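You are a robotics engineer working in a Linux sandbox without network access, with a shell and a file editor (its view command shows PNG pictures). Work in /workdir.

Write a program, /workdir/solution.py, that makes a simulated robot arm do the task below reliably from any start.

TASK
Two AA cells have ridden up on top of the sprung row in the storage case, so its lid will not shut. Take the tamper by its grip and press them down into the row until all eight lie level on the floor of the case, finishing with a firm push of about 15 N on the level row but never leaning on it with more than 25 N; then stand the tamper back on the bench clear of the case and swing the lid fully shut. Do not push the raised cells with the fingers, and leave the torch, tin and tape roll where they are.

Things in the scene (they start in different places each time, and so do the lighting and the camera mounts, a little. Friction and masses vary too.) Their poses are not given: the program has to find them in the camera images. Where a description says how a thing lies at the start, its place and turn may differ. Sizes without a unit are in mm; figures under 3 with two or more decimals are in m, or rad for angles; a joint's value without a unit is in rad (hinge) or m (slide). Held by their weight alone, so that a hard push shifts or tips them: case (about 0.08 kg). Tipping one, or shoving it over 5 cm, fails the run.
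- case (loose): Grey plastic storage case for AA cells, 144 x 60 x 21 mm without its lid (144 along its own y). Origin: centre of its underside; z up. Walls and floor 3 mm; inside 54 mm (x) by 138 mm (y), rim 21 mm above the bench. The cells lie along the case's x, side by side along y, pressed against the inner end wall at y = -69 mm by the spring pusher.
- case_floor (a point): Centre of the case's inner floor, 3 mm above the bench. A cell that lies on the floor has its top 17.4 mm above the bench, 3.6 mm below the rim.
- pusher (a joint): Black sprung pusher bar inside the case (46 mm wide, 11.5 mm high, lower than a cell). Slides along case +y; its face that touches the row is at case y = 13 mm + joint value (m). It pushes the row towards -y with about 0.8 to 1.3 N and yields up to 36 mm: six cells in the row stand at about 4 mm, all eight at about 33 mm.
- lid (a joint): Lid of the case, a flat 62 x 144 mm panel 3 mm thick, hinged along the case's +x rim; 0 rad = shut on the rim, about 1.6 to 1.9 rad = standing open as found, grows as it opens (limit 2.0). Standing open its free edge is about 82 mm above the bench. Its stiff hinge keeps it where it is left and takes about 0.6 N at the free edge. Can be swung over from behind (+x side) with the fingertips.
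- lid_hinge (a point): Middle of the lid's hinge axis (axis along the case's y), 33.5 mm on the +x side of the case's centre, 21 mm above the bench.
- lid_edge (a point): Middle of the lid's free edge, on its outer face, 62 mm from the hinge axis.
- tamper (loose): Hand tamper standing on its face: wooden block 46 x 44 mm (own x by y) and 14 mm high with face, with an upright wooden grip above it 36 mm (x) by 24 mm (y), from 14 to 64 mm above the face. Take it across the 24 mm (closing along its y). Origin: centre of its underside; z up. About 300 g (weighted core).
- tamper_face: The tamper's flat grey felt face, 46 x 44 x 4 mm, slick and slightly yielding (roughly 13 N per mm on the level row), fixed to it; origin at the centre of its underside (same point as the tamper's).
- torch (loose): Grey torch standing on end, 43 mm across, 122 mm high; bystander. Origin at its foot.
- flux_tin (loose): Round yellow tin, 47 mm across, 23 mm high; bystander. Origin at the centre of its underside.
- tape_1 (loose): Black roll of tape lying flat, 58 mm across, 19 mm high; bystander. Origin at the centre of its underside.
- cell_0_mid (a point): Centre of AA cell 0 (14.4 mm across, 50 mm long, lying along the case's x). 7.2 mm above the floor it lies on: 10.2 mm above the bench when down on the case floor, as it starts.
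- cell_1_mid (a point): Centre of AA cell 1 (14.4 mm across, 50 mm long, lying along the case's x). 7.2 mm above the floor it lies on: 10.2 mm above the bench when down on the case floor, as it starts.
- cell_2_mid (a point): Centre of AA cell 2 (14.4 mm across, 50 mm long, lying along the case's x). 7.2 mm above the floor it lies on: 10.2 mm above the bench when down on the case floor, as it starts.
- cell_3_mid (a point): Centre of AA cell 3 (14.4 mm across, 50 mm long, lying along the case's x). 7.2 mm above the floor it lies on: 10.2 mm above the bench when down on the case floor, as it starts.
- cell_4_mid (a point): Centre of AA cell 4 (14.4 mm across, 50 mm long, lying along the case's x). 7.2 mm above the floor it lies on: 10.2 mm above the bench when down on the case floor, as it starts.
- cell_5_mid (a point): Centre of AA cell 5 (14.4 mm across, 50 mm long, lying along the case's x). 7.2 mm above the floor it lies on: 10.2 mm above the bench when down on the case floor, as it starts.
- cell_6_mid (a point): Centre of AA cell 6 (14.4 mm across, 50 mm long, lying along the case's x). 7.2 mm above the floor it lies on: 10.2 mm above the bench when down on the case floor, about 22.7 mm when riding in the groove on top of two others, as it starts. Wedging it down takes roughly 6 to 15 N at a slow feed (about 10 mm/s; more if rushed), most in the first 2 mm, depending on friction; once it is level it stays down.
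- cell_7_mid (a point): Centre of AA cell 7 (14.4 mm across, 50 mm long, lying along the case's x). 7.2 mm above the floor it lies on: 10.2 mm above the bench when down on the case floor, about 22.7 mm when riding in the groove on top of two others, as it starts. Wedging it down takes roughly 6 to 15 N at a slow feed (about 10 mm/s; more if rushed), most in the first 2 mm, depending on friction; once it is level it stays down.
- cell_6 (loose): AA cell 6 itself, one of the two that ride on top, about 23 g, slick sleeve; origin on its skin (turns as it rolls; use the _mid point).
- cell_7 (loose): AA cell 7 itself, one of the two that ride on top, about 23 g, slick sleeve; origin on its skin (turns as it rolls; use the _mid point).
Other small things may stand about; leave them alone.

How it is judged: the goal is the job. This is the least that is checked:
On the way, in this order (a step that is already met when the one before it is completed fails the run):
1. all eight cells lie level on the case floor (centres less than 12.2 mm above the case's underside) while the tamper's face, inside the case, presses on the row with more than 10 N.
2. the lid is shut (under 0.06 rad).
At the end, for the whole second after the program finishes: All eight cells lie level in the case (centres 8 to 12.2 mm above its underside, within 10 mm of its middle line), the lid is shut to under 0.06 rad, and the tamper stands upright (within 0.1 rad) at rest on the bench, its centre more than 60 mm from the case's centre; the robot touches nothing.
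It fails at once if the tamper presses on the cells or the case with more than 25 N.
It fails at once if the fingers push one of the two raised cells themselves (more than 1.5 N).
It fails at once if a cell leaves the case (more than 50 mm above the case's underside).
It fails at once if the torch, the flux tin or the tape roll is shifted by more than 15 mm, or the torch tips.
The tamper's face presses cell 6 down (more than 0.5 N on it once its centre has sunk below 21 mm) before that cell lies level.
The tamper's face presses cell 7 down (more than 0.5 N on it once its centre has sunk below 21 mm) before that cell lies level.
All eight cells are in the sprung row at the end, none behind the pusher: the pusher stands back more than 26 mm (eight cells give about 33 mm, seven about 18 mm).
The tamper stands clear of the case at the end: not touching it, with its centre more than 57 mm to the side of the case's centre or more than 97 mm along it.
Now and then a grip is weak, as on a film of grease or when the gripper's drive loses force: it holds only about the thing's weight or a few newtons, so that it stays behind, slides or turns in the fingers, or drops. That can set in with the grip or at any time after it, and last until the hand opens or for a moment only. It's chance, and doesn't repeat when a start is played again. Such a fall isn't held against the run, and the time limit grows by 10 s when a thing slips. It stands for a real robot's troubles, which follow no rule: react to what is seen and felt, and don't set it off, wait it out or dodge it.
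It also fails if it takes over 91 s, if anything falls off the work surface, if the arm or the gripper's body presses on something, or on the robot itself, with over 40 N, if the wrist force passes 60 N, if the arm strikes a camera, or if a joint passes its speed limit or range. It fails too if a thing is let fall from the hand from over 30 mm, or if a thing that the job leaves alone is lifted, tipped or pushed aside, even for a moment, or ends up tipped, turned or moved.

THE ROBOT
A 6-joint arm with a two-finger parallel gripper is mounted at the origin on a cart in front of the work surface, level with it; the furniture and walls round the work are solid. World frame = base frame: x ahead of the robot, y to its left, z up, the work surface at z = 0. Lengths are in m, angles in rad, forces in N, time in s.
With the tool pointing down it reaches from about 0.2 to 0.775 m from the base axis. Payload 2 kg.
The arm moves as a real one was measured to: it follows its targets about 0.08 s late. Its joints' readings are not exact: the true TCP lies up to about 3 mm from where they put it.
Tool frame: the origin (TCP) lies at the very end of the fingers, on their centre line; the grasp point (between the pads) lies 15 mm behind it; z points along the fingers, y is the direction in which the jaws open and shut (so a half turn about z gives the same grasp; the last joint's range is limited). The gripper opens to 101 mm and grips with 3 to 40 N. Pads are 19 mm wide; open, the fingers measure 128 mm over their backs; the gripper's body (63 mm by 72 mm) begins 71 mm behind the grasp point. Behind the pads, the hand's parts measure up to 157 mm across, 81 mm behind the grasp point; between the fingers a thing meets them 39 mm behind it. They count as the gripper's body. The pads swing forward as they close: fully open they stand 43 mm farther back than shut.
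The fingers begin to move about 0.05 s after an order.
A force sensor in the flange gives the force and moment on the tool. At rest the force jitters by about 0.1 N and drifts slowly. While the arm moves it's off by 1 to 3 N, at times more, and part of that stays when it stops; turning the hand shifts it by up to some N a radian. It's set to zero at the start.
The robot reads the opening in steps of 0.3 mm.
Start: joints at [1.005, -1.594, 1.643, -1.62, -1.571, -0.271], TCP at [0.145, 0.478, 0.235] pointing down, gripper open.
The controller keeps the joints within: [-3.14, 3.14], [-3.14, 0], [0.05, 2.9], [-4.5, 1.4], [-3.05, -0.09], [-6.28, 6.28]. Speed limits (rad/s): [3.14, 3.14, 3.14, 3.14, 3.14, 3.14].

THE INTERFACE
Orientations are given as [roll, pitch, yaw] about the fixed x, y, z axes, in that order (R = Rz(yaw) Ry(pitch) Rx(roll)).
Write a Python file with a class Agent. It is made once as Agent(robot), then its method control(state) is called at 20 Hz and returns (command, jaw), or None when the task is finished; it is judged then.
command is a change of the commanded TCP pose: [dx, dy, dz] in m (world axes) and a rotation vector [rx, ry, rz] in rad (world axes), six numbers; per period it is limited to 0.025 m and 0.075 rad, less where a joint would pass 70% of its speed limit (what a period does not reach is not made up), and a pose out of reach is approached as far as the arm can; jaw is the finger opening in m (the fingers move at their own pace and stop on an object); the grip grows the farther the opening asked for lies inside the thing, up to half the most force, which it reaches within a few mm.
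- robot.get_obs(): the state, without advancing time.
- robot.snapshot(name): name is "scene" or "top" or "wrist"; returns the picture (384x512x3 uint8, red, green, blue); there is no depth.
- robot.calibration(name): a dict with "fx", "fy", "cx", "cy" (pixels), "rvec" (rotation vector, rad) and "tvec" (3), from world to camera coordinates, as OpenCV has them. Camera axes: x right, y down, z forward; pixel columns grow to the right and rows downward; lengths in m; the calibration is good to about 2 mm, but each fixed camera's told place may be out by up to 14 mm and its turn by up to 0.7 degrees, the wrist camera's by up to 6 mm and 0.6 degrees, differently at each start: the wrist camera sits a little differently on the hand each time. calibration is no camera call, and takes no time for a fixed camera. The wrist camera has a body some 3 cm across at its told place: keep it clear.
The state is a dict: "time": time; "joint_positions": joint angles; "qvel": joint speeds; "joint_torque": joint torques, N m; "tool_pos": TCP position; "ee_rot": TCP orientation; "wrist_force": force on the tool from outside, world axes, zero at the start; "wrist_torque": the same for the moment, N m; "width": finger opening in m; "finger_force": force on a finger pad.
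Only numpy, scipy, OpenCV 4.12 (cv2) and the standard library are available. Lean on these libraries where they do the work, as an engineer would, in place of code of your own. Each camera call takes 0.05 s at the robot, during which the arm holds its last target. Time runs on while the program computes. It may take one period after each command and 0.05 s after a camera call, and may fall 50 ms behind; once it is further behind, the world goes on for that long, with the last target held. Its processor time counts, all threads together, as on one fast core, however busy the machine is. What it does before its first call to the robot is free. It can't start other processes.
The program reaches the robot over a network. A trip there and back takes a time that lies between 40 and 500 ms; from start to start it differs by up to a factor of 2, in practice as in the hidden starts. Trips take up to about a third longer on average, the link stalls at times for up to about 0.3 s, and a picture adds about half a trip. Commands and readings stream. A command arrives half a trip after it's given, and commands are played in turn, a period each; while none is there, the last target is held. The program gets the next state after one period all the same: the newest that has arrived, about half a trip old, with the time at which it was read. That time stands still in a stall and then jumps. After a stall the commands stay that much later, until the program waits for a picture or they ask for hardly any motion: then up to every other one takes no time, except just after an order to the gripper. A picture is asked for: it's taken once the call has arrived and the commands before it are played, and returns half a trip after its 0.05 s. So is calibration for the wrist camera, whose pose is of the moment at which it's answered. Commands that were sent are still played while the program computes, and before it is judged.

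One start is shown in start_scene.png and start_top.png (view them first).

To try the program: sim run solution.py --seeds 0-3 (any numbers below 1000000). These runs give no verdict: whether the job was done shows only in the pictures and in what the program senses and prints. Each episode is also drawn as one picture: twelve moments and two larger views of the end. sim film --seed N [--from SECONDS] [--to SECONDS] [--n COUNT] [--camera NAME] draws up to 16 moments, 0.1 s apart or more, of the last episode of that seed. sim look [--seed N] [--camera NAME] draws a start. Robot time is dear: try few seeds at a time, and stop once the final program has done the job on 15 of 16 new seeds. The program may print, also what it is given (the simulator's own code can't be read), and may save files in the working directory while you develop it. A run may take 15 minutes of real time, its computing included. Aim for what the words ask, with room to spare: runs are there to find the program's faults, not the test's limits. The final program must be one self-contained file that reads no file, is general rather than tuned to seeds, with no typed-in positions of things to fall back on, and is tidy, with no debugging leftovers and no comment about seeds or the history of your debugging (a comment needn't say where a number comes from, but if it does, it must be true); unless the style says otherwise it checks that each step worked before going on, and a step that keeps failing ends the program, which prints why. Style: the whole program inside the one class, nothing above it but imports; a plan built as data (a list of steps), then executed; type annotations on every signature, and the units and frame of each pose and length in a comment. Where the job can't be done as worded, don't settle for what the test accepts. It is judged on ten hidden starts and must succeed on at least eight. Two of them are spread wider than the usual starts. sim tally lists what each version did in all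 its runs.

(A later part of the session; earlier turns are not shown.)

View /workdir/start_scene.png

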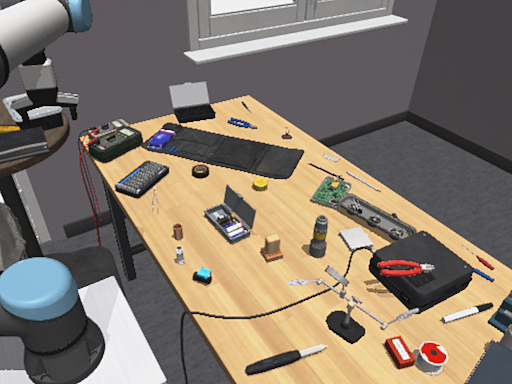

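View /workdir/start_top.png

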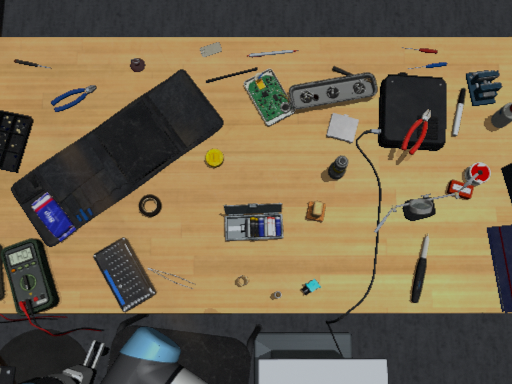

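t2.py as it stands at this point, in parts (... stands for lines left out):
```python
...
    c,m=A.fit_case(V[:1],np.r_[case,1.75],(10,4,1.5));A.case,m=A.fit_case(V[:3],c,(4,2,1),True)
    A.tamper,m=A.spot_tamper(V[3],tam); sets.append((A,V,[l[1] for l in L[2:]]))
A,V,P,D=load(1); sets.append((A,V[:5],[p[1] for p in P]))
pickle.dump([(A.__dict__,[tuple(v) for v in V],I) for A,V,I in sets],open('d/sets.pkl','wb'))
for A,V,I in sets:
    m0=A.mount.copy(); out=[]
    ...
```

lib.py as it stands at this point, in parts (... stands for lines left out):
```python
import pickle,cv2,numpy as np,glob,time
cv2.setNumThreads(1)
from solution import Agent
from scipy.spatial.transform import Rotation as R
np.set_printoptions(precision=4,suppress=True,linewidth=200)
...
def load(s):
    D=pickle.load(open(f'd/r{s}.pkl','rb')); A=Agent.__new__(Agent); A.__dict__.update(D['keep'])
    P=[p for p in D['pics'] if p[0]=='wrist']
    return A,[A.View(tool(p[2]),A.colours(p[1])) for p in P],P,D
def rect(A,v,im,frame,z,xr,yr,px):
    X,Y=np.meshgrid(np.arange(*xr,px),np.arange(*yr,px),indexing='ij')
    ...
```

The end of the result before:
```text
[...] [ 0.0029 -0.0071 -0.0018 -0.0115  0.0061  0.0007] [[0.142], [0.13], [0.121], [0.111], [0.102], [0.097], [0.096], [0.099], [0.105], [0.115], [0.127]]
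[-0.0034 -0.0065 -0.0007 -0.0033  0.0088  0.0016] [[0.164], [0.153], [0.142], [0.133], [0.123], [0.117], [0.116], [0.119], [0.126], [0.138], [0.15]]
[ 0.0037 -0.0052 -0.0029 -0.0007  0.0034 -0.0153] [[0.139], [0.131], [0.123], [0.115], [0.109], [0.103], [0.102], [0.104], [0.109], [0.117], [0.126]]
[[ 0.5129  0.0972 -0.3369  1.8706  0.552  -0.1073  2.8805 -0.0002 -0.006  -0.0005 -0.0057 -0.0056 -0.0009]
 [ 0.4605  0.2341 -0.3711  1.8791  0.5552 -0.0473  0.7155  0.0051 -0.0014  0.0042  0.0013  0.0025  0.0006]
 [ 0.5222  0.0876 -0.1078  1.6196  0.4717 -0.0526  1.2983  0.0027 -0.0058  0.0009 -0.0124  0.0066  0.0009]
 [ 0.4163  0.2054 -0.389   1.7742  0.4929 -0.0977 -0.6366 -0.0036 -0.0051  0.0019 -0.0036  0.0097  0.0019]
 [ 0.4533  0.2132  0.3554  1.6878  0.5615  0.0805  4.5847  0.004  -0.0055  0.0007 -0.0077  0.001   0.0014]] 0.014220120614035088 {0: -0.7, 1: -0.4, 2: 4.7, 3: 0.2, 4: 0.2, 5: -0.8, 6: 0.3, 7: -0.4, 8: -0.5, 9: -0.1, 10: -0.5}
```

```bash
cd /workdir; cp solution.py v1.py; cat > solution.py <<'E'
from __future__ import annotations

import itertools
from collections.abc import Callable, Generator
from typing import Any, NamedTuple

import cv2
import numpy as np
from scipy.ndimage import distance_transform_edt, map_coordinates
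from scipy.optimize import least_squares
from scipy.spatial.transform import Rotation
from scipy.special import expit


class Agent:
    """Presses two raised AA cells into their row with the tamper, stands it aside and shuts the lid.

    Lengths are in m, angles in rad, forces in N and times in s. A pose is a 4x4 matrix. The tool
    always points down; its yaw is the world direction of its x axis, the side the camera is on.
    """

    Motion = Generator[tuple[np.ndarray, float], None, Any]  # yields (command, jaw) once a period

    class Step(NamedTuple):
        """One entry of the plan. If its action fails, recover is run and the plan goes on at resume."""
        name: str
        action: Callable[[], Agent.Motion]
        recover: Callable[[], Agent.Motion]
        resume: str

    class View(NamedTuple):
        """One wrist picture."""
        tool: np.ndarray    # tool pose when it was taken (world frame, m)
        colour: np.ndarray  # per pixel, as colours() gives it
        clear_rows: int     # rows at the top of the picture in which the hand does not show

    class Fault(Exception):
        """A step's check has failed."""

    PERIOD = 0.05  # s
    TRIES = 3
    REACH = 0.775  # from the base axis, m

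    # Outlines as the wrist camera sees them: boxes (low corner, high corner), m.
    TRAY = ((-0.032, -0.0736, 0.0097), (0.0362, 0.0736, 0.021))    # case frame, hinge included
    LID = ((-0.0622, -0.0722, 0.0008), (0.005, 0.0722, 0.0026))    # hinge frame, lid shut
    BLOCK = ((-0.0225, -0.0215, 0.0055), (0.0225, 0.0215, 0.013))  # tamper frame
    GRIP = ((-0.0169, -0.0115, 0.014), (0.0169, 0.0115, 0.063))    # tamper frame
    FINGERS = ((-0.009, -0.026, -0.03), (0.009, 0.026, -0.002))    # tool frame, on the grip
    MISFIT = 0.12  # largest share of an outline's pixels that may disagree with a fit

    # Case frame, m.
    HINGE = (0.0335, 0.0, 0.021)
    LID_WIDTH = 0.062
    LID_THICKNESS = 0.003
    END_WALL_Y = -0.069
    CELL = 0.0144        # diameter
    LEVEL_Z = 0.0102     # centre of a cell on the floor
    RAISED_Z = 0.0227    # centre of a cell in a groove

    # Tamper frame, m.
    HALF_FACE_Y = 0.022
    SHOULDER_Z = 0.014   # top of the block, beside the grip

    # Heights above the bench, m.
    LOOK_Z = 0.14        # TCP for pictures and empty travel, above the torch
    CARRY_Z = 0.038      # tamper's face, just above the raised cells

    # Finger openings, m.
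    JAW_WIDE = 0.101
    JAW_AROUND = 0.038   # clears the grip
    JAW_CAGE = 0.028     # loose on the grip, fingertips over the block
    JAW_GRIP = 0.012
    SEAT_GAP = 0.0013    # the TCP rises by this from the block before the fingers close, m
    CAGE_SETBACK = 0.0026  # the fingertips at JAW_CAGE stand this far behind the TCP, m

    STIFFNESS = 14000.0  # of the arm pressing on something, on the safe side, N/m
    WEDGE_FORCE = 19.0   # most that is used on a raised cell, N
    FIRM_FORCE = 15.0    # last push on the level row, N

    def __init__(self, robot: Any) -> None:
        cv2.setNumThreads(1)
        self.robot = robot
        self.lens = robot.calibration("wrist")
        self.state = robot.get_obs()
        self.position = np.array(self.state["tool_pos"], float)  # commanded TCP (world frame, m)
        self.yaw = float(self.state["ee_rot"][2])                # commanded tool yaw (world frame, rad)
        self.jaw = self.JAW_WIDE                                 # commanded opening, m
        # The wrist camera's told pose (tool frame, m) and its correction (camera frame, m and rad).
        self.told_mount = np.linalg.inv(self.pose(self.lens["tvec"], self.lens["rvec"]) @ self.tool())
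        self.mount = np.zeros(6)

        # Filled in by the steps.
        self.case = np.zeros(4)             # x m, y m, yaw rad (world frame), lid rad
        self.tamper = np.zeros(3)           # x m, y m, yaw rad (world frame), where it last stood
        self.raised: list[float] = []       # y of the raised cells (case frame, m), ascending
        self.views: list[Agent.View] = []   # pictures from LOOK_Z that show the bench round the case
        self.gripped_z = 0.0                # TCP height (world frame, m) with the held tamper on the bench
        self.held_at = np.zeros(2)          # x, y at which the well-held tamper is seen (tool frame, m)
        self.route: list[np.ndarray] = []   # x, y (world frame, m) from beside the case to the stand

        step = self.Step
        self.plan = [
            step("survey", self.survey, self.back_off, "survey"),
            step("find case", self.find_case, self.back_off, "find case"),
            step("find tamper", self.find_tamper, self.back_off, "find tamper"),
            step("take tamper", self.take_tamper, self.back_off, "find tamper"),
            step("carry to case", self.carry_to_case, self.put_down, "find tamper"),
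            step("press cells", self.press_cells, self.put_aside, "find case"),
            step("stand tamper", self.stand_tamper, self.put_down, "find tamper"),
            step("check row", self.check_row, self.back_off, "find case"),
            step("shut lid", self.shut_lid, self.find_lid, "shut lid"),
        ]
        self.program = self.execute()

    def control(self, state: dict) -> tuple[np.ndarray, float] | None:
        """The next command and finger opening, or None at the end."""
        self.state = state
        return next(self.program, None)

    def execute(self) -> Motion:
        """Run the plan; a step that fails TRIES times ends it."""
        names = [step.name for step in self.plan]
        failures = dict.fromkeys(names, 0)
        index = 0
        while index < len(self.plan):
            step = self.plan[index]
            try:
                yield from step.action()
                index += 1
            except self.Fault as fault:
                failures[step.name] += 1
                print(f"{self.state['time']:.1f} s: '{step.name}' failed: {fault}")
                try:
                    yield from step.recover()
                except self.Fault as second:
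                    print(f"Giving up: no way back from '{step.name}': {second}")
                    return
                if failures[step.name] == self.TRIES:
                    print(f"Giving up: '{step.name}' failed {self.TRIES} times: {fault}")
                    return
                index = names.index(step.resume)
        print("Done: the row is level, the tamper stands aside and the lid is shut.")

    # ------------------------------------------------------------------- steps

    def survey(self) -> Motion:
        """Rough places of the case and the tamper from the top camera."""
        yield from self.wait(1)
        image, lens = self.robot.snapshot("top"), self.robot.calibration("top")
        pitch = 0.004  # of the bench map, m
        ground = np.dstack(np.meshgrid(np.arange(0.15, 0.85, pitch), np.arange(-0.7, 0.7, pitch), [0.015],
                                       indexing="ij"))  # world frame, m
        pixels = self.project(lens, self.apply(self.pose(lens["tvec"], lens["rvec"]), ground))
        red, yellow, _ = cv2.split(self.sample(self.colours(image), pixels, (-1, -1, 0)))
        in_reach = np.linalg.norm(ground, axis=2) < self.REACH

        def share(mask: np.ndarray, size: int) -> np.ndarray:
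            return cv2.blur(mask.astype(np.float32), (size, size))

        def peak(score: np.ndarray, least: float, thing: str) -> tuple[int, ...]:
            score = cv2.GaussianBlur(score * in_reach, (0, 0), 1.3)
            self.require(score.max() > least, f"no {thing} in the top picture")
            return np.unravel_index(score.argmax(), score.shape)

        # The case: a grey oblong with bench all round it, holding blue cells and red or yellow caps.
        grey = cv2.morphologyEx((yellow < -0.2).astype(np.float32), cv2.MORPH_CLOSE, np.ones((5, 5)))
        blue = np.minimum(share((yellow < -0.6) & (red < -0.15), 21) / 0.03, 1)
        caps = np.minimum(share((red > -0.06) * cv2.erode(grey, np.ones((5, 5))), 21) / 0.01, 1)
        dx, dy = np.mgrid[-28:29, -28:29] * pitch
        yaws = np.radians(np.arange(-90, 90, 10))
        scores = np.zeros(grey.shape + yaws.shape)
        for index, yaw in enumerate(yaws):
            x, y = abs(dx * np.cos(yaw) + dy * np.sin(yaw)), abs(dy * np.cos(yaw) - dx * np.sin(yaw))
            body = (x < 0.032) & (y < 0.07)
            ring = (x < 0.072) & (y < 0.094) & ((x > 0.054) | (y > 0.08))
            scores[..., index] = cv2.filter2D(grey, -1, body / body.sum() - 1.5 * ring / ring.sum())
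        best = peak(scores.max(2) + 0.15 * (blue + caps), 0.6, "case")
        self.case = np.r_[ground[best][:2], yaws[scores[best].argmax()], 1.75]

        # The tamper: a small patch redder than the bench.
        block = (red > 0.03) & (red < 0.3) & (yellow > 0.03) & (yellow < 0.35)
        self.tamper = np.r_[ground[peak(2 * share(block, 13) - 3 * share(block, 27), 0.05, "tamper")][:2], 0.0]

    def find_case(self) -> Motion:
        """See the case from three sides, which also calibrates the camera, and find the raised cells."""
        self.jaw = self.JAW_WIDE
        yield from self.glide((*self.case[:2], self.LOOK_Z), self.facing() - 1.4, 0.4)
        views = [self.look()]
        self.case, _ = min((self.fit_case(views, self.case + (0, 0, turn, 0), (10, 4, 1.5)) for turn in (0, np.pi)),
                           key=lambda result: result[1])
        for turn in (0.0, 1.4):
            yield from self.glide((*self.case[:2], self.LOOK_Z), self.facing() + turn)
            views.append(self.look())
        self.case, misfit = self.fit_case(views, self.case, (4, 2, 1), calibrate=True)
        self.require(misfit < self.MISFIT, f"the case's outline does not fit ({misfit:.2f})")
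        self.raised = self.raised_cells(views)
        self.views = views

    def find_tamper(self) -> Motion:
        """Find the tamper and end above it, turned for the grasp."""
        yield from self.glide((*self.tamper[:2], self.LOOK_Z), self.yaw, 0.3)
        first = self.look()
        self.tamper, misfit = self.spot_tamper(first)
        if misfit < self.MISFIT:
            self.tamper[2] = self.facing() + (self.tamper[2] - self.facing() + np.pi / 2) % np.pi - np.pi / 2
        else:  # perhaps hidden behind something: try from another side
            self.tamper[2] = self.facing() + (1.0 if self.yaw < self.facing() else -1.0)
        self.jaw = self.JAW_AROUND
        yield from self.glide((*self.tamper[:2], self.LOOK_Z), self.tamper[2])
        self.require(misfit < self.MISFIT, f"no upright tamper in view ({misfit:.2f})")
        second = self.look()
        self.tamper, misfit = self.fit_tamper([first, second], self.tamper, (2, 1))
        self.require(misfit < self.MISFIT, f"two views of the tamper disagree ({misfit:.2f})")
        self.views += [first, second]

    def take_tamper(self) -> Motion:
        """Grip the tamper with the fingertips just above its block, so that it cannot ride up."""
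        yield from self.glide((*self.tamper[:2], 0.022), self.tamper[2], 0.18)
        yield from self.seat()
        self.gripped_z = self.position[2]
        yield from self.close()
        self.held_at, misfit = self.fit_held(self.look())
        self.require(misfit < self.MISFIT and np.linalg.norm(self.held_at) < 0.005,
                     f"the tamper is not square in the hand ({misfit:.2f}, {self.held_at.round(4)} m)")

    def carry_to_case(self) -> Motion:
        """Bring the tamper, low and round whatever stands about, to the side of the case."""
        way_in, self.route = self.plan_routes()
        yield from self.carry(self.position[:2], self.yaw)
        start_yaw = self.yaw
        for leg, point in enumerate(way_in, 1):
            yield from self.carry(point, start_yaw + (self.facing() - start_yaw) * leg / len(way_in))

    def press_cells(self) -> Motion:
        """Wedge the raised cells down one by one, the one nearer the pusher first; end with the firm push."""
        top = self.gripped_z + self.LEVEL_Z + self.CELL / 2  # TCP height with the face on the level row
        sites = self.press_sites()
        for site in sites:
            view = yield from self.carry(self.in_case((0.0, site, 0.0))[:2], self.facing(), 0.09)
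            seen, misfit = self.fit_case([view], self.case, (4, 2, 1))
            if misfit < self.MISFIT and np.linalg.norm(seen[:2] - self.case[:2]) > 0.002:
                self.case[:3] = seen[:3]
                yield from self.carry(self.in_case((0.0, site, 0.0))[:2], self.facing(), 0.05)
            zero = yield from self.tare()
            yield from self.glide((*self.position[:2], top + 0.016), self.yaw, 0.05, stop=False)
            jammed = yield from self.push(zero, top + 0.002, self.WEDGE_FORCE - 1, self.WEDGE_FORCE, 20)
            self.require(not jammed, "the tamper stops short of the level row")
            if site == sites[-1]:
                level = yield from self.push(zero, top - 0.005, self.FIRM_FORCE - 1, self.FIRM_FORCE, 14)
            else:
                level = yield from self.push(zero, top - 0.005, 6.0, 12.0)
            height = self.state["tool_pos"][2] - top
            self.require(level and height < 0.002, f"the row does not feel level ({height:+.4f} m)")
            yield from self.carry(self.position[:2], self.yaw)

    def stand_tamper(self) -> Motion:
        """Stand the tamper on free bench, clear of the case, and see that it is upright there."""
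        yield from self.put_aside()
        self.tamper, misfit = self.spot_tamper(self.look())
        self.require(misfit < self.MISFIT, f"the tamper is not seen upright ({misfit:.2f})")
        x, y, _ = self.apply(np.linalg.inv(self.on_bench(self.case)), (*self.tamper[:2], 0.0))
        self.require(abs(x) > 0.072 or abs(y) > 0.11, "the tamper stands too near the case")

    def check_row(self) -> Motion:
        """See that all eight cells lie in the row."""
        self.jaw = self.JAW_WIDE
        yield from self.glide((*self.case[:2], self.LOOK_Z), self.facing(), 0.3)
        views = [self.look()]
        self.case, misfit = self.fit_case(views, self.case, (4, 2, 1))
        self.require(misfit < self.MISFIT, f"the case's outline does not fit ({misfit:.2f})")
        self.require(not self.raised_cells(views), "a cell is still raised")

    def shut_lid(self) -> Motion:
        """Swing the lid over from behind with the shut fingertips and feel that it lies on the rim."""
        radius, half_pad = 0.051, 0.0095  # from the hinge to the fingertips' leading edge, and on to the TCP, m
        hinge_x, _, hinge_z = self.HINGE
        error_z = self.gripped_z - self.SEAT_GAP + self.CAGE_SETBACK - self.SHOULDER_Z  # of the TCP's reading, m
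        behind = hinge_x + self.LID_WIDTH * max(-np.cos(self.case[3]), 0) + self.LID_THICKNESS + half_pad + 0.008
        # TCP path (case frame, m): in from behind, then round the hinge on the lid's outer face.
        path = [(behind, 0.0, hinge_z + radius + error_z)] + [
            (hinge_x - radius * np.cos(angle) + self.LID_THICKNESS * np.sin(angle) + half_pad, 0.0,
             hinge_z + radius * np.sin(angle) + self.LID_THICKNESS * np.cos(angle) + error_z)
            for angle in np.linspace(np.pi / 2, 0.1, 16)]
        self.jaw = 0.0
        yield from self.glide(self.in_case((behind, 0.0, self.LOOK_Z - 0.01)), self.facing())
        yield from self.await_jaw()
        yield from self.glide(self.in_case(path[0]), self.yaw, 0.15)
        yield from self.glide(self.in_case(path[1:]), self.yaw, 0.06)
        zero = yield from self.tare()
        shut_z = hinge_z + self.LID_THICKNESS + error_z
        touched = yield from self.push(zero, shut_z - 0.004, 4.5, 9.0)
        height = self.state["tool_pos"][2] - shut_z
        yield from self.glide((*self.position[:2], 0.06), self.yaw, 0.1)
        self.require(touched and abs(height) < 0.0022, f"the lid does not feel shut ({height:+.4f} m)")

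    # -------------------------------------------------------------- recoveries

    def back_off(self) -> Motion:
        """Let go and rise straight up."""
        if self.jaw < self.JAW_AROUND:
            self.jaw = self.JAW_AROUND
            yield from self.await_jaw()
        yield from self.glide((*self.position[:2], max(self.position[2], self.LOOK_Z)), self.yaw, 0.25)

    def put_down(self) -> Motion:
        """Lower the tamper, if it is still in the fingers, until it is borne; then let go and rise."""
        if self.jaw == self.JAW_GRIP and self.has_grip():
            zero = yield from self.tare()
            yield from self.push(zero, self.gripped_z - 0.004, 5.0, self.WEDGE_FORCE)
        if self.position[2] < self.LOOK_Z:
            self.tamper = np.r_[self.position[:2], self.yaw]
        yield from self.back_off()

    def put_aside(self) -> Motion:
        """Carry the tamper out of the case to the stand and leave it there."""
        if self.position[2] < self.gripped_z + self.CARRY_Z - 0.001:
            yield from self.carry(self.position[:2], self.yaw)
        for point in self.route:
            yield from self.carry(point, self.yaw)
        yield from self.glide((*self.position[:2], self.gripped_z + 0.004), self.yaw, 0.08)
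        yield from self.put_down()

    def find_lid(self) -> Motion:
        """See again where the case is and how far its lid stands open."""
        yield from self.back_off()
        yield from self.glide((*self.case[:2], self.LOOK_Z), self.facing())
        self.jaw = self.JAW_WIDE
        yield from self.await_jaw()
        views = [self.look()]
        self.case, _ = min((self.fit_case(views, np.r_[self.case[:3], lid], (8, 3, 1)) for lid in (0.3, 1.75)),
                           key=lambda result: result[1])
        self.case[3] = np.clip(self.case[3], 0.0, 2.0)

    # ------------------------------------------------------ handling the tamper

    def seat(self) -> Motion:
        """With the fingers loose round the grip, feel for the block and stop just above it."""
        self.jaw = self.JAW_CAGE
        yield from self.await_jaw()
        zero = yield from self.tare()
        touched = yield from self.push(zero, self.SHOULDER_Z - self.CAGE_SETBACK - 0.006, 3.5, 15.0)
        self.require(touched, "the fingertips do not find the tamper's block")
        yield from self.glide((*self.position[:2], self.state["tool_pos"][2] + self.SEAT_GAP), self.yaw)

    def close(self) -> Motion:
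        """Close the fingers on the grip."""
        self.jaw = self.JAW_GRIP
        yield from self.await_jaw()
        self.require(self.has_grip(), f"the fingers closed to {self.state['width']:.4f} m")

    def has_grip(self) -> bool:
        """Whether the fingers stand as far apart as the grip is thick."""
        return abs(self.state["width"] - 0.024) < 0.004

    def regrip(self) -> Motion:
        """Rest the slipping tamper on whatever is below it and take it afresh."""
        self.require(self.has_grip(), "the tamper has left the fingers")
        zero = yield from self.tare()
        yield from self.push(zero, self.gripped_z - 0.004, 5.0, self.WEDGE_FORCE)
        self.jaw = self.JAW_AROUND - 0.004
        yield from self.await_jaw()
        yield from self.glide(self.position + (0.0, 0.0, 0.002), self.yaw)
        yield from self.seat()
        view = self.look()
        seen, misfit = self.fit_held(view)
        shift = seen[0] - self.held_at[0]  # along the tool's x, m
        self.require(misfit < self.MISFIT and abs(shift) < 0.015, "the tamper has shifted out of the fingers")
        yield from self.glide(self.position + shift * view.tool[:3, 0], self.yaw, 0.04)
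        yield from self.close()
        seen, _ = self.fit_held(self.look())
        self.require(np.linalg.norm(seen - self.held_at) < 0.003, "the tamper is not square in the hand")
        self.held_at = seen

    def carry(self, point: np.ndarray, yaw: float, speed: float = 0.15) -> Motion:
        """Move the held tamper to CARRY_Z over point (world x, y, m); returns the view from there.

        A change in the grip's feel stops the move. Each stop is checked with a picture, and a
        tamper that has slipped is taken afresh before going on.
        """
        goal = np.r_[point, self.gripped_z + self.CARRY_Z]
        slips = 0
        while True:
            if self.position[2] < goal[2] - 0.001:
                yield from self.glide((*self.position[:2], goal[2]), self.yaw, 0.09)
            else:
                yield from self.glide(goal, yaw, speed, watch_grip=True)
            view = self.look()
            seen, misfit = self.fit_held(view)
            if (self.has_grip() and self.state["finger_force"] > 10 and misfit < self.MISFIT
                    and np.linalg.norm(seen - self.held_at) < 0.001):
                if np.linalg.norm(self.position - goal) < 0.001:
                    return view
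                continue
            slips += 1
            print(f"{self.state['time']:.1f} s: the tamper slips in the fingers")
            self.require(slips <= self.TRIES, "the tamper keeps slipping")
            yield from self.regrip()

    # ---------------------------------------------------------------- planning

    def press_sites(self) -> list[float]:
        """Case-frame y (m) of the tamper for each press, in order."""
        limit = -self.END_WALL_Y - self.HALF_FACE_Y - 0.005
        sites = []
        for index, cell in enumerate(self.raised):
            site = cell + self.CELL / 4  # the cell moves half a diameter towards the pusher as it sinks
            if index:  # keep off the other raised cell
                site = max(site, self.raised[index - 1] + self.CELL / 2 + self.HALF_FACE_Y + 0.003)
            sites.append(max(site, -limit))
        return sites[::-1] or [self.END_WALL_Y + 4 * self.CELL]

    def clearance_map(self) -> Callable[[np.ndarray], np.ndarray]:
        """A function from case-frame x, y (m) to the distance (m) to the lid, other things or unseen bench."""
        pitch, half = 0.003, 0.54  # m
        axis = np.arange(-half, half, pitch)
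        x, y = np.meshgrid(axis, axis, indexing="ij")
        ground = self.in_case(np.dstack([x, y, np.full(x.shape, 0.003)]))
        free, seen = np.zeros(x.shape), np.zeros(x.shape)
        for view in self.views:
            red, yellow, _ = cv2.split(view.colour[:view.clear_rows])
            bench = ((abs(yellow) < 0.1) & (red < 0.08)).astype(np.uint8)
            bench = cv2.erode(cv2.medianBlur(bench, 3), np.ones((5, 5)))
            pixels = self.project(self.lens, self.apply(np.linalg.inv(self.eye(view, self.mount)), ground))
            votes = self.sample(np.dstack([bench, np.ones_like(bench)]).astype(np.float32), pixels, (0, 0))
            free, seen = free + votes[..., 0], seen + votes[..., 1]
        # A tall thing hides different bench in each view; its foot is what most views agree on.
        empty = free > 0.45 * seen
        empty |= np.linalg.norm(ground[..., :2] - self.tamper[:2], axis=2) < 0.038
        empty |= (abs(x) < 0.046) & (abs(y) < 0.084)
        empty &= ~((x > 0.046) & (x < 0.06) & (abs(y) < 0.072))
        distance = distance_transform_edt(empty) * pitch
        return lambda points: map_coordinates(distance, np.moveaxis((points + half) / pitch, -1, 0), order=1)

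    def plan_routes(self) -> tuple[list[np.ndarray], list[np.ndarray]]:
        """Waypoints (world x, y, m) from the tamper to beside the case, and from there to a stand."""
        clearance = self.clearance_map()
        shares = np.linspace(0, 1, 16)[:, None]

        def cost(starts: np.ndarray, ends: np.ndarray) -> np.ndarray:
            """Length (m) of straight legs, weighted where the hand comes near something."""
            points = starts[..., None, :] + shares * (ends - starts)[..., None, :]
            crowding = np.maximum(0.065 - clearance(points), 0) / 0.01
            return np.linalg.norm(ends - starts, axis=-1) * (1 + crowding ** 3).mean(-1)

        # Case frame, m: doors are the places just outside the walls from which the tamper goes in.
        start = self.apply(np.linalg.inv(self.on_bench(self.case)), (*self.tamper[:2], 0.0))[:2]
        doors = np.array([(-0.008, -0.106), (-0.03, -0.106), (-0.064, -0.06), (-0.064, -0.02), (-0.064, 0.02)])
        inward = cost(doors, np.array([-0.008, -0.02]))
        grid = np.mgrid[-0.2:0.2:0.015, -0.3:0.2:0.015].reshape(2, -1).T
        vias = np.vstack([start, grid[(abs(grid[:, 0]) > 0.064) | (abs(grid[:, 1]) > 0.106)]])
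        stop = np.r_[0.0, np.full(len(vias) - 1, 0.03)]
        costs = (cost(start, vias) + stop)[:, None] + cost(vias[:, None], doors) + inward
        via, door = np.unravel_index(costs.argmin(), costs.shape)
        way_in = [vias[via], doors[door]] if via else [doors[door]]

        stands = grid[((grid[:, 0] < -0.09) | (abs(grid[:, 1]) > 0.13)) & (grid[:, 0] < 0.02)]
        crowded = np.maximum(0.07 - clearance(stands), 0) * 20
        costs = cost(stands[:, None], doors) + inward + crowded[:, None]
        stand, door = np.unravel_index(costs.argmin(), costs.shape)
        return tuple([self.in_case((*point, 0.0))[:2] for point in route]
                     for route in (way_in, [doors[door], stands[stand]]))

    # ------------------------------------------------------------------ motion

    def command(self, position: np.ndarray, yaw: float) -> tuple[np.ndarray, float]:
        """One period's command, to a TCP position (world frame, m) and a tool yaw (rad)."""
        change = np.r_[position - self.position, 0.0, 0.0, yaw - self.yaw]
        self.position, self.yaw = np.array(position, float), float(yaw)
        return change, self.jaw

    def wait(self, periods: int) -> Motion:
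        """Hold the target."""
        for _ in range(periods):
            yield self.command(self.position, self.yaw)

    def settle(self) -> Motion:
        """Hold until the readings show the arm at rest on its target."""
        yield from self.wait(3)
        for _ in range(40):
            if (np.linalg.norm(self.state["tool_pos"] - self.position) < 0.0008
                    and np.abs(self.state["qvel"]).max() < 0.015):
                return
            yield from self.wait(1)
        self.position = np.array(self.state["tool_pos"], float)
        raise self.Fault("the arm does not reach its target")

    def await_jaw(self) -> Motion:
        """Hold until the fingers have reached their opening or closed on something."""
        for _ in range(40):
            yield from self.wait(1)
            width = self.state["width"]
            if abs(width - self.jaw) < 0.0007 or (width > self.jaw and self.state["finger_force"] > 10):
                return

    def glide(self, path: Any, yaw: float, speed: float = 0.2, stop: bool = True, watch_grip: bool = False) -> Motion:
        """Move smoothly to a TCP position, or through several (world frame, m), turning to yaw (rad).

        speed is the peak, m/s. With watch_grip, the move ends early if the load on the fingers changes.
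        """
        points = np.vstack([self.position, path])
        along = np.r_[0.0, np.linalg.norm(np.diff(points, axis=0), axis=1).cumsum()]
        start_yaw, turn = self.yaw, yaw - self.yaw
        duration = max(1.5 * along[-1] / speed, 1.5 * abs(turn) / 1.4, np.sqrt(6 * along[-1] / 1.2))
        grip = self.state["finger_force"]
        for share in np.linspace(0, 1, int(duration / self.PERIOD) + 2)[1:]:
            share = share * share * (3 - 2 * share)
            yield self.command(np.array([np.interp(share * along[-1], along, axis) for axis in points.T]),
                               start_yaw + share * turn)
            if watch_grip and abs(self.state["finger_force"] - grip) > 0.3:
                break
        if stop:
            yield from self.settle()

    def tare(self) -> Motion:
        """Returns the upward wrist force (N) with the arm at rest."""
        readings = []
        for _ in range(3):
            yield from self.wait(1)
            readings.append(self.state["wrist_force"][2])
        return float(np.mean(readings))

    def push(self, zero: float, lowest: float, enough: float, limit: float, periods: int = 2) -> Motion:
        """Feed down until the force above zero has been over enough (N) for some periods; returns True then.

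        Returns False if the TCP gets to lowest (world z, m) instead. The readings come late, so the
        travel that they cannot show yet is kept too short to take the force over limit (N).
        """
        delay = 0.5  # longest that a command is expected to take to show in the readings, s
        history = [(-np.inf, self.position[2])]  # reading's time (s) and commanded z (m) at each command
        count = 0
        for _ in range(300):
            now, read_z = self.state["time"], self.state["tool_pos"][2]
            force = self.state["wrist_force"][2] - zero
            count = count + 1 if force > enough else 0
            if count >= periods:
                return True
            felt_z = next(z for time, z in reversed(history) if time < now - delay)
            if min(felt_z, read_z - 0.0002) < lowest + 1e-6:
                return False
            room = (limit - force) / self.STIFFNESS - (min(read_z, felt_z) - self.position[2])
            feed = np.clip(0.5 * room, -0.0001 if force > limit + 2 else 0.0, 0.01 * self.PERIOD)
            yield self.command(np.r_[self.position[:2], max(self.position[2] - feed, lowest)], self.yaw)
            history.append((now, self.position[2]))
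        raise self.Fault("a push neither ends nor meets anything")

    def require(self, condition: bool, otherwise: str) -> None:
        """Fail the current step unless the condition holds."""
        if not condition:
            raise self.Fault(otherwise)

    # ---------------------------------------------------------------- geometry

    @staticmethod
    def pose(position: Any, rotvec: Any = (0.0, 0.0, 0.0)) -> np.ndarray:
        """Pose from a position (m) and a rotation vector (rad), both in the parent frame."""
        matrix = np.eye(4)
        matrix[:3, :3] = cv2.Rodrigues(np.array(rotvec, float))[0]
        matrix[:3, 3] = position
        return matrix

    @staticmethod
    def apply(pose: np.ndarray, points: Any) -> np.ndarray:
        """Points (m) of the pose's own frame, in its parent frame."""
        return np.asarray(points) @ pose[:3, :3].T + pose[:3, 3]

    @staticmethod
    def project(lens: dict, points: np.ndarray) -> np.ndarray:
        """Pixels (column, row) of points given in the camera frame (m)."""
        depth = np.maximum(points[..., 2:], 0.01)
        return points[..., :2] / depth * (lens["fx"], lens["fy"]) + (lens["cx"], lens["cy"])

    def on_bench(self, place: np.ndarray) -> np.ndarray:
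        """World pose of a thing standing at place = (x m, y m, yaw rad, ...)."""
        return self.pose((place[0], place[1], 0.0), (0.0, 0.0, place[2]))

    def in_case(self, points: Any) -> np.ndarray:
        """Case-frame points (m) in the world frame."""
        return self.apply(self.on_bench(self.case), points)

    def facing(self) -> float:
        """Tool yaw (rad) with the camera on the case's open side, leaving the last joint a quarter turn each way."""
        return (self.case[2] + np.pi + 2.1) % (2 * np.pi) - 2.1

    def tool(self) -> np.ndarray:
        """Pose of the tool as last read (world frame, m)."""
        return self.pose(self.state["tool_pos"], Rotation.from_euler("xyz", self.state["ee_rot"]).as_rotvec())

    def eye(self, view: View, mount: np.ndarray) -> np.ndarray:
        """World pose of the wrist camera; mount corrects its told pose (camera frame, m and rad)."""
        return view.tool @ self.told_mount @ self.pose(mount[:3], mount[3:])

    # ------------------------------------------------------------------ vision

    def look(self) -> View:
        """Take a wrist picture; the arm must be at rest."""
        image = self.robot.snapshot("wrist")
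        self.state = self.robot.get_obs()
        return self.View(self.tool(), self.colours(image), 230 if self.state["width"] > 0.095 else 192)

    @staticmethod
    def colours(image: np.ndarray) -> np.ndarray:
        """Per pixel: log R/G and log G/B less the bench's, which shadows hardly change, and log G."""
        logs = np.log(cv2.GaussianBlur(image.astype(np.float32), (0, 0), 0.6) + 6)
        ratios = logs[..., :2] - logs[..., 1:]
        wood = (ratios.sum(2) > 0.4) & (image[..., 0] < 250) & (image[..., 0] > 50)
        return np.dstack([ratios - np.median(ratios[wood], axis=0), logs[..., 1]])

    @staticmethod
    def sample(image: np.ndarray, pixels: np.ndarray, beyond: tuple = (0,)) -> np.ndarray:
        """The image's values at a grid of pixels; beyond stands in outside it."""
        return cv2.remap(image, pixels.astype(np.float32), None, cv2.INTER_LINEAR, borderValue=beyond)

    @staticmethod
    def greyness(view: View) -> np.ndarray:
        """1 on grey things such as the case, 0 on the bench."""
        grey = np.clip((-view.colour[:view.clear_rows, :, 1] - 0.07) / 0.2, 0, 1)
        return cv2.morphologyEx(grey, cv2.MORPH_CLOSE, np.ones((9, 9)))

    @staticmethod
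    def redness(view: View) -> np.ndarray:
        """1 on the tamper's block, 0 on the bench, on the grip and on bright red or yellow things."""
        red, yellow, _ = cv2.split(view.colour)
        return np.clip((red + yellow - 0.06) / 0.12, 0, 1) * (red > 0) * (red < 0.4) * (yellow < 0.45)

    def outside(self, box: tuple, pose: np.ndarray, pixels: np.ndarray) -> np.ndarray:
        """How many pixels each pixel lies outside the outline of a box posed in the camera frame (m)."""
        corners = self.project(self.lens, self.apply(pose, list(itertools.product(*zip(*box)))))
        hull = corners[cv2.convexHull(corners.astype(np.float32), returnPoints=False)[:, 0]]
        normals = (np.roll(hull, -1, axis=0) - hull)[:, ::-1] * (1, -1)
        normals /= np.linalg.norm(normals, axis=1, keepdims=True)
        return (normals @ pixels.T - (normals * hull).sum(1, keepdims=True)).max(0)

    def outside_block(self, pose: np.ndarray, pixels: np.ndarray) -> np.ndarray:
        """As outside(), for the part of the tamper's block that its grip leaves in view."""
        return np.maximum(self.outside(self.BLOCK, pose, pixels), -self.outside(self.GRIP, pose, pixels))

    @staticmethod
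    def fit(masks: list[np.ndarray], outline: Callable, start: np.ndarray, spread: Any,
            blurs: tuple[float, ...]) -> tuple[np.ndarray, float]:
        """Fit outline(parameters, mask index, pixels) to masks, from coarse to fine blur (pixels).

        The parameters are held near start by a prior as wide as spread. Returns them and the
        misfit: the share of the pixels along the outline that lie on its wrong side.
        """
        chequer = np.argwhere(np.indices((4, 4)).sum(0) % 2 == 0)
        shift = np.zeros(len(start))
        for blur in blurs:
            samples = []
            for index, mask in enumerate(masks):
                grid = np.mgrid[0:mask.shape[1] - 3:4, 0:mask.shape[0] - 3:4].reshape(2, -1).T
                pixels = grid[abs(outline(start + shift * spread, index, grid + 1.5)) < 2.5 * blur + 2.5]
                if blur < 3:
                    pixels = (pixels[:, None] + chequer).reshape(-1, 2)
                soft = cv2.GaussianBlur(mask, (0, 0), blur)
                samples.append((pixels.astype(float), soft[pixels[:, 1], pixels[:, 0]]))

            def residuals(trial: np.ndarray) -> np.ndarray:
                return np.concatenate([expit(-outline(start + trial * spread, index, pixels) * 1.5 / blur) - seen
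                                       for index, (pixels, seen) in enumerate(samples)] + [0.5 * trial])

            result = least_squares(residuals, shift, loss="soft_l1", f_scale=0.25, max_nfev=10, ftol=2e-3)
            shift = result.x
        wrong = abs(result.fun[:-len(start)]) > 0.5
        return start + shift * spread, float(wrong.mean()) if len(wrong) > 100 else 1.0

    def fit_case(self, views: list[View], start: np.ndarray, blurs: tuple[float, ...],
                 calibrate: bool = False) -> tuple[np.ndarray, float]:
        """The case as (x m, y m, yaw rad, lid rad), world frame, and the misfit.

        With calibrate, the camera's mount is fitted too; the views must then be from several sides.
        """
        def outline(values: np.ndarray, index: int, pixels: np.ndarray) -> np.ndarray:
            eye = self.eye(views[index], values[4:] if calibrate else self.mount)
            tray = np.linalg.solve(eye, self.on_bench(values))
            lid = tray @ self.pose(self.HINGE, (0.0, values[3], 0.0))
            return np.minimum(self.outside(self.TRAY, tray, pixels), self.outside(self.LID, lid, pixels))

        spread = [0.03, 0.03, 0.3, 0.3]
        if calibrate:
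            start, spread = np.r_[start, np.zeros(6)], spread + [0.002] * 6
        values, misfit = self.fit([self.greyness(view) for view in views], outline, start, spread, blurs)
        if calibrate:
            self.mount = values[4:]
        return values[:4], misfit

    def fit_tamper(self, views: list[View], start: np.ndarray, blurs: tuple[float, ...]) -> tuple[np.ndarray, float]:
        """The standing tamper as (x m, y m, yaw rad), world frame, and the misfit."""
        to_camera = [np.linalg.inv(self.eye(view, self.mount)) for view in views]

        def outline(place: np.ndarray, index: int, pixels: np.ndarray) -> np.ndarray:
            return self.outside_block(to_camera[index] @ self.on_bench(place), pixels)

        return self.fit([self.redness(view) for view in views], outline, start, (0.02, 0.02, 0.5), blurs)

    def spot_tamper(self, view: View) -> tuple[np.ndarray, float]:
        """Search a view for the tamper round its last known place; returns as fit_tamper() does."""
        offsets = np.arange(-0.1, 0.1, 0.002)  # world frame, m
        ground = np.dstack(np.meshgrid(self.tamper[0] + offsets, self.tamper[1] + offsets, [0.01], indexing="ij"))
        pixels = self.project(self.lens, self.apply(np.linalg.inv(self.eye(view, self.mount)), ground))
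        score = cv2.GaussianBlur(cv2.blur(self.sample(self.redness(view), pixels), (25, 25)), (0, 0), 3)
        score *= 1 - 0.5 * np.linalg.norm(ground[..., :2] - self.tamper[:2], axis=2) / 0.1
        centre = ground[np.unravel_index(score.argmax(), score.shape)][:2]
        place, misfit = min((self.fit_tamper([view], np.r_[centre, yaw], (4, 1.5)) for yaw in np.arange(4) * np.pi / 4),
                            key=lambda result: result[1])
        return place if misfit < self.MISFIT else self.tamper, misfit

    def fit_held(self, view: View) -> tuple[np.ndarray, float]:
        """x, y (tool frame, m) of the tamper between the fingers, and the misfit.

        It is taken to be seated: one that has slid down or turned shows as shifted along x.
        """
        tool = np.linalg.solve(self.eye(view, self.mount), view.tool)
        face = self.SHOULDER_Z + self.SEAT_GAP - self.CAGE_SETBACK  # along the tool's z, m

        def outline(place: np.ndarray, _: int, pixels: np.ndarray) -> np.ndarray:
            block = self.outside_block(tool @ self.pose((*place, face), (np.pi, 0.0, 0.0)), pixels)
            return np.maximum(block, -self.outside(self.FINGERS, tool, pixels))

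        return self.fit([self.redness(view)[:view.clear_rows]], outline, np.zeros(2), (0.01, 0.01), (6, 2.5, 1))

    def raised_cells(self, views: list[View]) -> list[float]:
        """Case-frame y (m) of the cells that ride on the row.

        Each possible layout is ray-cast into the views; the right one leaves the least
        spread of colour across each cell.
        """
        x, y = (a.ravel() for a in np.meshgrid(np.arange(-0.02, 0.0265, 0.0015), np.arange(-0.066, 0.05, 0.001)))
        targets = np.c_[x, y, np.full(x.shape, 0.021)]  # case frame, m
        eyes = [np.linalg.solve(self.on_bench(self.case), self.eye(view, self.mount)) for view in views]
        colours = np.vstack([
            self.sample(view.colour, self.project(self.lens, self.apply(np.linalg.inv(eye), targets))[None])[0]
            for view, eye in zip(views, eyes)]) * (1, 1, 0.4)
        origins = np.repeat([eye[:3, 3] for eye in eyes], len(targets), axis=0)
        rays = np.tile(targets, (len(views), 1)) - origins
        rays /= np.linalg.norm(rays[:, 1:], axis=1, keepdims=True)

        def distance(centre_y: float, centre_z: float, radius: float) -> np.ndarray:
            """Along each ray to a cylinder that lies along the case's x (case frame, m)."""
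            offset = (centre_y, centre_z) - origins[:, 1:]
            along = (offset * rays[:, 1:]).sum(1)
            chord = radius ** 2 - (offset ** 2).sum(1) + along ** 2
            return np.where(chord > 0, along - np.sqrt(abs(chord)), np.inf)

        floor = (0.003 - origins[:, 2]) / rays[:, 2]
        level = [distance(self.END_WALL_Y + (k + 0.5) * self.CELL, self.LEVEL_Z, self.CELL / 2) for k in range(8)]
        grooves = [self.END_WALL_Y + k * self.CELL for k in range(1, 7)]
        riding = [distance(groove, self.RAISED_Z, self.CELL / 2) for groove in grooves]
        spreads = {}
        for count in (6, 7, 8):
            pusher = distance(self.END_WALL_Y + count * self.CELL + 0.003, 0.011, 0.004)
            for layout in itertools.combinations(range(count - 1), 8 - count):
                hits = np.array([floor, pusher] + level[:count] + [riding[k] for k in layout])
                strip = np.clip((origins[:, 0] + hits.min(0) * rays[:, 0] + 0.03) // 0.004, 0, 15).astype(int)
                patch = hits.argmin(0) * 16 + strip
                means = np.array([np.bincount(patch, c) for c in colours.T]) / np.maximum(np.bincount(patch), 1)
                spreads[layout] = np.linalg.norm(colours - means.T[patch], axis=1).mean()
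        return [grooves[k] for k in min(spreads, key=spreads.get)]
E
python3 - <<'E'
s=open('wrap.txt').read()
s+='''
    def say(s,*a): print('   %.1f'%s.state['time'],*a)
    def fit_case(s,v,st,b,calibrate=False):
        r=super().fit_case(v,st,b,calibrate)
        if b[-1]==1: s.say('case',r[0],'%.3f'%r[1],'d',((r[0]-st)[:3]*1e3).round(1),s.mount*1e3 if calibrate else '')
        return r
    def fit_tamper(s,v,st,b):
        r=super().fit_tamper(v,st,b)
        if len(v)>1: s.say('tamper',r[0],'%.3f'%r[1])
        return r
    def fit_held(s,v):
        r=super().fit_held(v); s.held.append('%.1f:(%.1f %.1f %.2f)'%(s.state['time'],*(r[0]*1e3),r[1])); return r
    held=[]
    def raised_cells(s,v):
        r=super().raised_cells(v); s.say('raised',s.dbg); return r
    def plan_routes(s):
        r=super().plan_routes(); T=np.linalg.inv(s.on_bench(s.case)); s.way=np.array(r[0]+r[1])
        s.say('routes',[(s.apply(T,(*p,0))[:2]*1e3).round().tolist() for p in [s.tamper[:2]]+r[0]+r[1]]); return r
    def push(s,zero,lowest,enough,limit,periods=2):
        n=len(s.log); t=s.state['time']; r=yield from super().push(zero,lowest,enough,limit,periods)
        f=[l[6]-zero for l in s.log[n:]] or [0]
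        s.say('push',r,'%.1fs z-grip %.1f peak %.1f end %.1f'%(s.state['time']-t,(s.state['tool_pos'][2]-s.gripped_z)*1e3,max(f),f[-1])); return r
    def execute(s):
        yield from super().execute()
        print('   held',*s.held)
'''
open('wrap.txt','w').write(s)
E
cat > mk.sh <<'E'
sed 's/^        return \[grooves\[k\] for k in min/        self.dbg = sorted((round(float(v), 3), k) for k, v in spreads.items())[:3]\n&/' solution.py > base.py
cat base.py wrap.txt $EXTRA > dev.py
E
sed -i 's/^cat solution.*/. .\/mk.sh/' go.sh; sed -i 's/from solution/from base/; s/A.colours(p\[1\]))/A.colours(p[1]),230 if p[2]["width"]>.095 else 192)/' lib.py; . ./mk.sh
cat > t3.py <<'E'
from lib import *
out=[]
for d,V,I in pickle.load(open('d/sets.pkl','rb')):
    A=Agent.__new__(Agent); A.__dict__.update(d); V=[A.View(*v,230) for v in V]
    A.case,m=A.fit_case(V[:3],A.case,(4,2,1),True); A.raised_cells(V[:3]); print(A.case,m,A.mount,A.dbg)
    m0=A.mount.copy(); o=[]
    for dy in (-1,-.5,0,.5,1):
        A.mount=m0+[0,dy*1e-3,0,0,0,0]; A.raised_cells(V[:3]); o.append(A.dbg[0][0])
    A.mount=m0; print(o,[A.spot_tamper(v) for v in V[3:]])
    A.tamper=A.spot_tamper(V[3])[0]; A.views=V; t=time.time(); r=A.plan_routes(); print(time.time()-t)
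    g=np.dstack(np.mgrid[-.25:.25:.001,-.4:.2:.001]); im=cv2.cvtColor(np.clip(A.clearance_map()(g)*3000,0,255).astype(np.uint8),cv2.COLOR_GRAY2BGR)
    T=np.linalg.inv(A.on_bench(A.case)); f=lambda p:((A.apply(T,(*p,0))[:2]+[.25,.4])*1e3)[::-1]
    cv2.polylines(im,[np.int32([f(p) for p in [A.tamper[:2]]+r[0]])],False,(0,0,255),2);cv2.polylines(im,[np.int32([f(p) for p in r[1]])],False,(255,0,0),2);cv2.rectangle(im,(328,220),(472,280),(0,255,0)); out.append(im)
out.append(out[0]*0);cv2.imwrite('m.png',np.vstack([np.hstack(out[:3]),np.hstack(out[3:])]))
A2,V,P,D=load(1)
for i in range(6,14): print(i,*A.fit_held(V[i]), (A.fit_case([V[i]],A.case,(4,2,1))) if i>7 else '')
E
python3 t3.py
```

View /workdir/m.png

```text
[ 0.513   0.0971 -0.3364  1.8703] 0.019390581717451522 [-0.0004 -0.0047 -0.0002 -0.0014 -0.0053 -0.0004] [(0.12, (1, 4)), (0.159, (2, 4)), (0.161, (1, 3))]
[0.143, 0.128, 0.12, 0.118, 0.123] [(array([ 0.5519, -0.1072, -0.2561]), 0.0015723270440251573), (array([ 0.5521, -0.1075, -0.26  ]), 0.0)]
0.19971656799316406
[ 0.4606  0.2341 -0.3724  1.8747] 0.021845794392523366 [ 0.0056 -0.0027  0.005  -0.0024  0.0004  0.0001] [(0.104, (1, 4)), (0.136, (0, 4)), (0.14, (1,))]
[0.123, 0.111, 0.104, 0.103, 0.109] [(array([ 0.5555, -0.047 ,  0.7176]), 0.0), (array([ 0.5551, -0.0478,  0.7091]), 0.0)]
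0.09324145317077637
[ 0.5222  0.0876 -0.1082  1.6189] 0.00847672064777328 [ 0.003  -0.0069  0.0012 -0.0157  0.0053  0.0003] [(0.092, (1, 4)), (0.106, (1, 3)), (0.108, (0, 4))]
[0.103, 0.095, 0.092, 0.092, 0.098] [(array([ 0.4716, -0.0522,  1.2991]), 0.0), (array([ 0.472 , -0.0529,  1.2999]), 0.002533783783783784)]
0.09395051002502441
[ 0.4164  0.2052 -0.3864  1.7732] 0.018190298507462687 [-0.0034 -0.0045  0.0022 -0.0017  0.0093 -0.0006] [(0.112, (1, 4)), (0.124, (2, 4)), (0.131, (4,))]
[0.126, 0.118, 0.112, 0.112, 0.117] [(array([ 0.4932, -0.0975, -0.6433]), 0.0), (array([ 0.4927, -0.0981, -0.6324]), 0.0007485029940119761)]
0.0839991569519043
[0.4532 0.2132 0.3572 1.6908] 0.01093210586881473 [ 0.0043 -0.0034  0.0005 -0.0007  0.0001  0.0002] [(0.099, (1, 4)), (0.104, (2, 4)), (0.111, (4,))]
[0.11, 0.103, 0.099, 0.1, 0.105] [(array([0.5617, 0.0802, 1.4487]), 0.0007022471910112359), (array([0.5613, 0.0806, 1.438 ]), 0.0014204545454545455)]
0.12970948219299316
6 [-0.0017  0.0002] 0.00872093023255814 
7 [-0.0017  0.0002] 0.011627906976744186 
8 [-0.0015  0.0002] 0.010294117647058823 (array([0.4518, 0.2143, 0.3538, 1.6908]), 0.022398843930635837)
9 [-0.0026  0.0002] 0.0 (array([0.4524, 0.2132, 0.3564, 1.6908]), 0.01554726368159204)
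10 [-0.0021  0.0003] 0.0 (array([0.4521, 0.2131, 0.3565, 1.6908]), 0.022058823529411766)
11 [-0.0018  0.    ] 0.00744047619047619 (array([0.4524, 0.2134, 0.3587, 1.6908]), 0.01516990291262136)
12 [-0.0018 -0.0001] 0.006024096385542169 (array([0.4521, 0.2133, 0.3579, 1.6908]), 0.023923444976076555)
13 [-0.0019 -0.0001] 0.0 (array([0.4524, 0.2134, 0.3586, 1.6908]), 0.01516990291262136)
```

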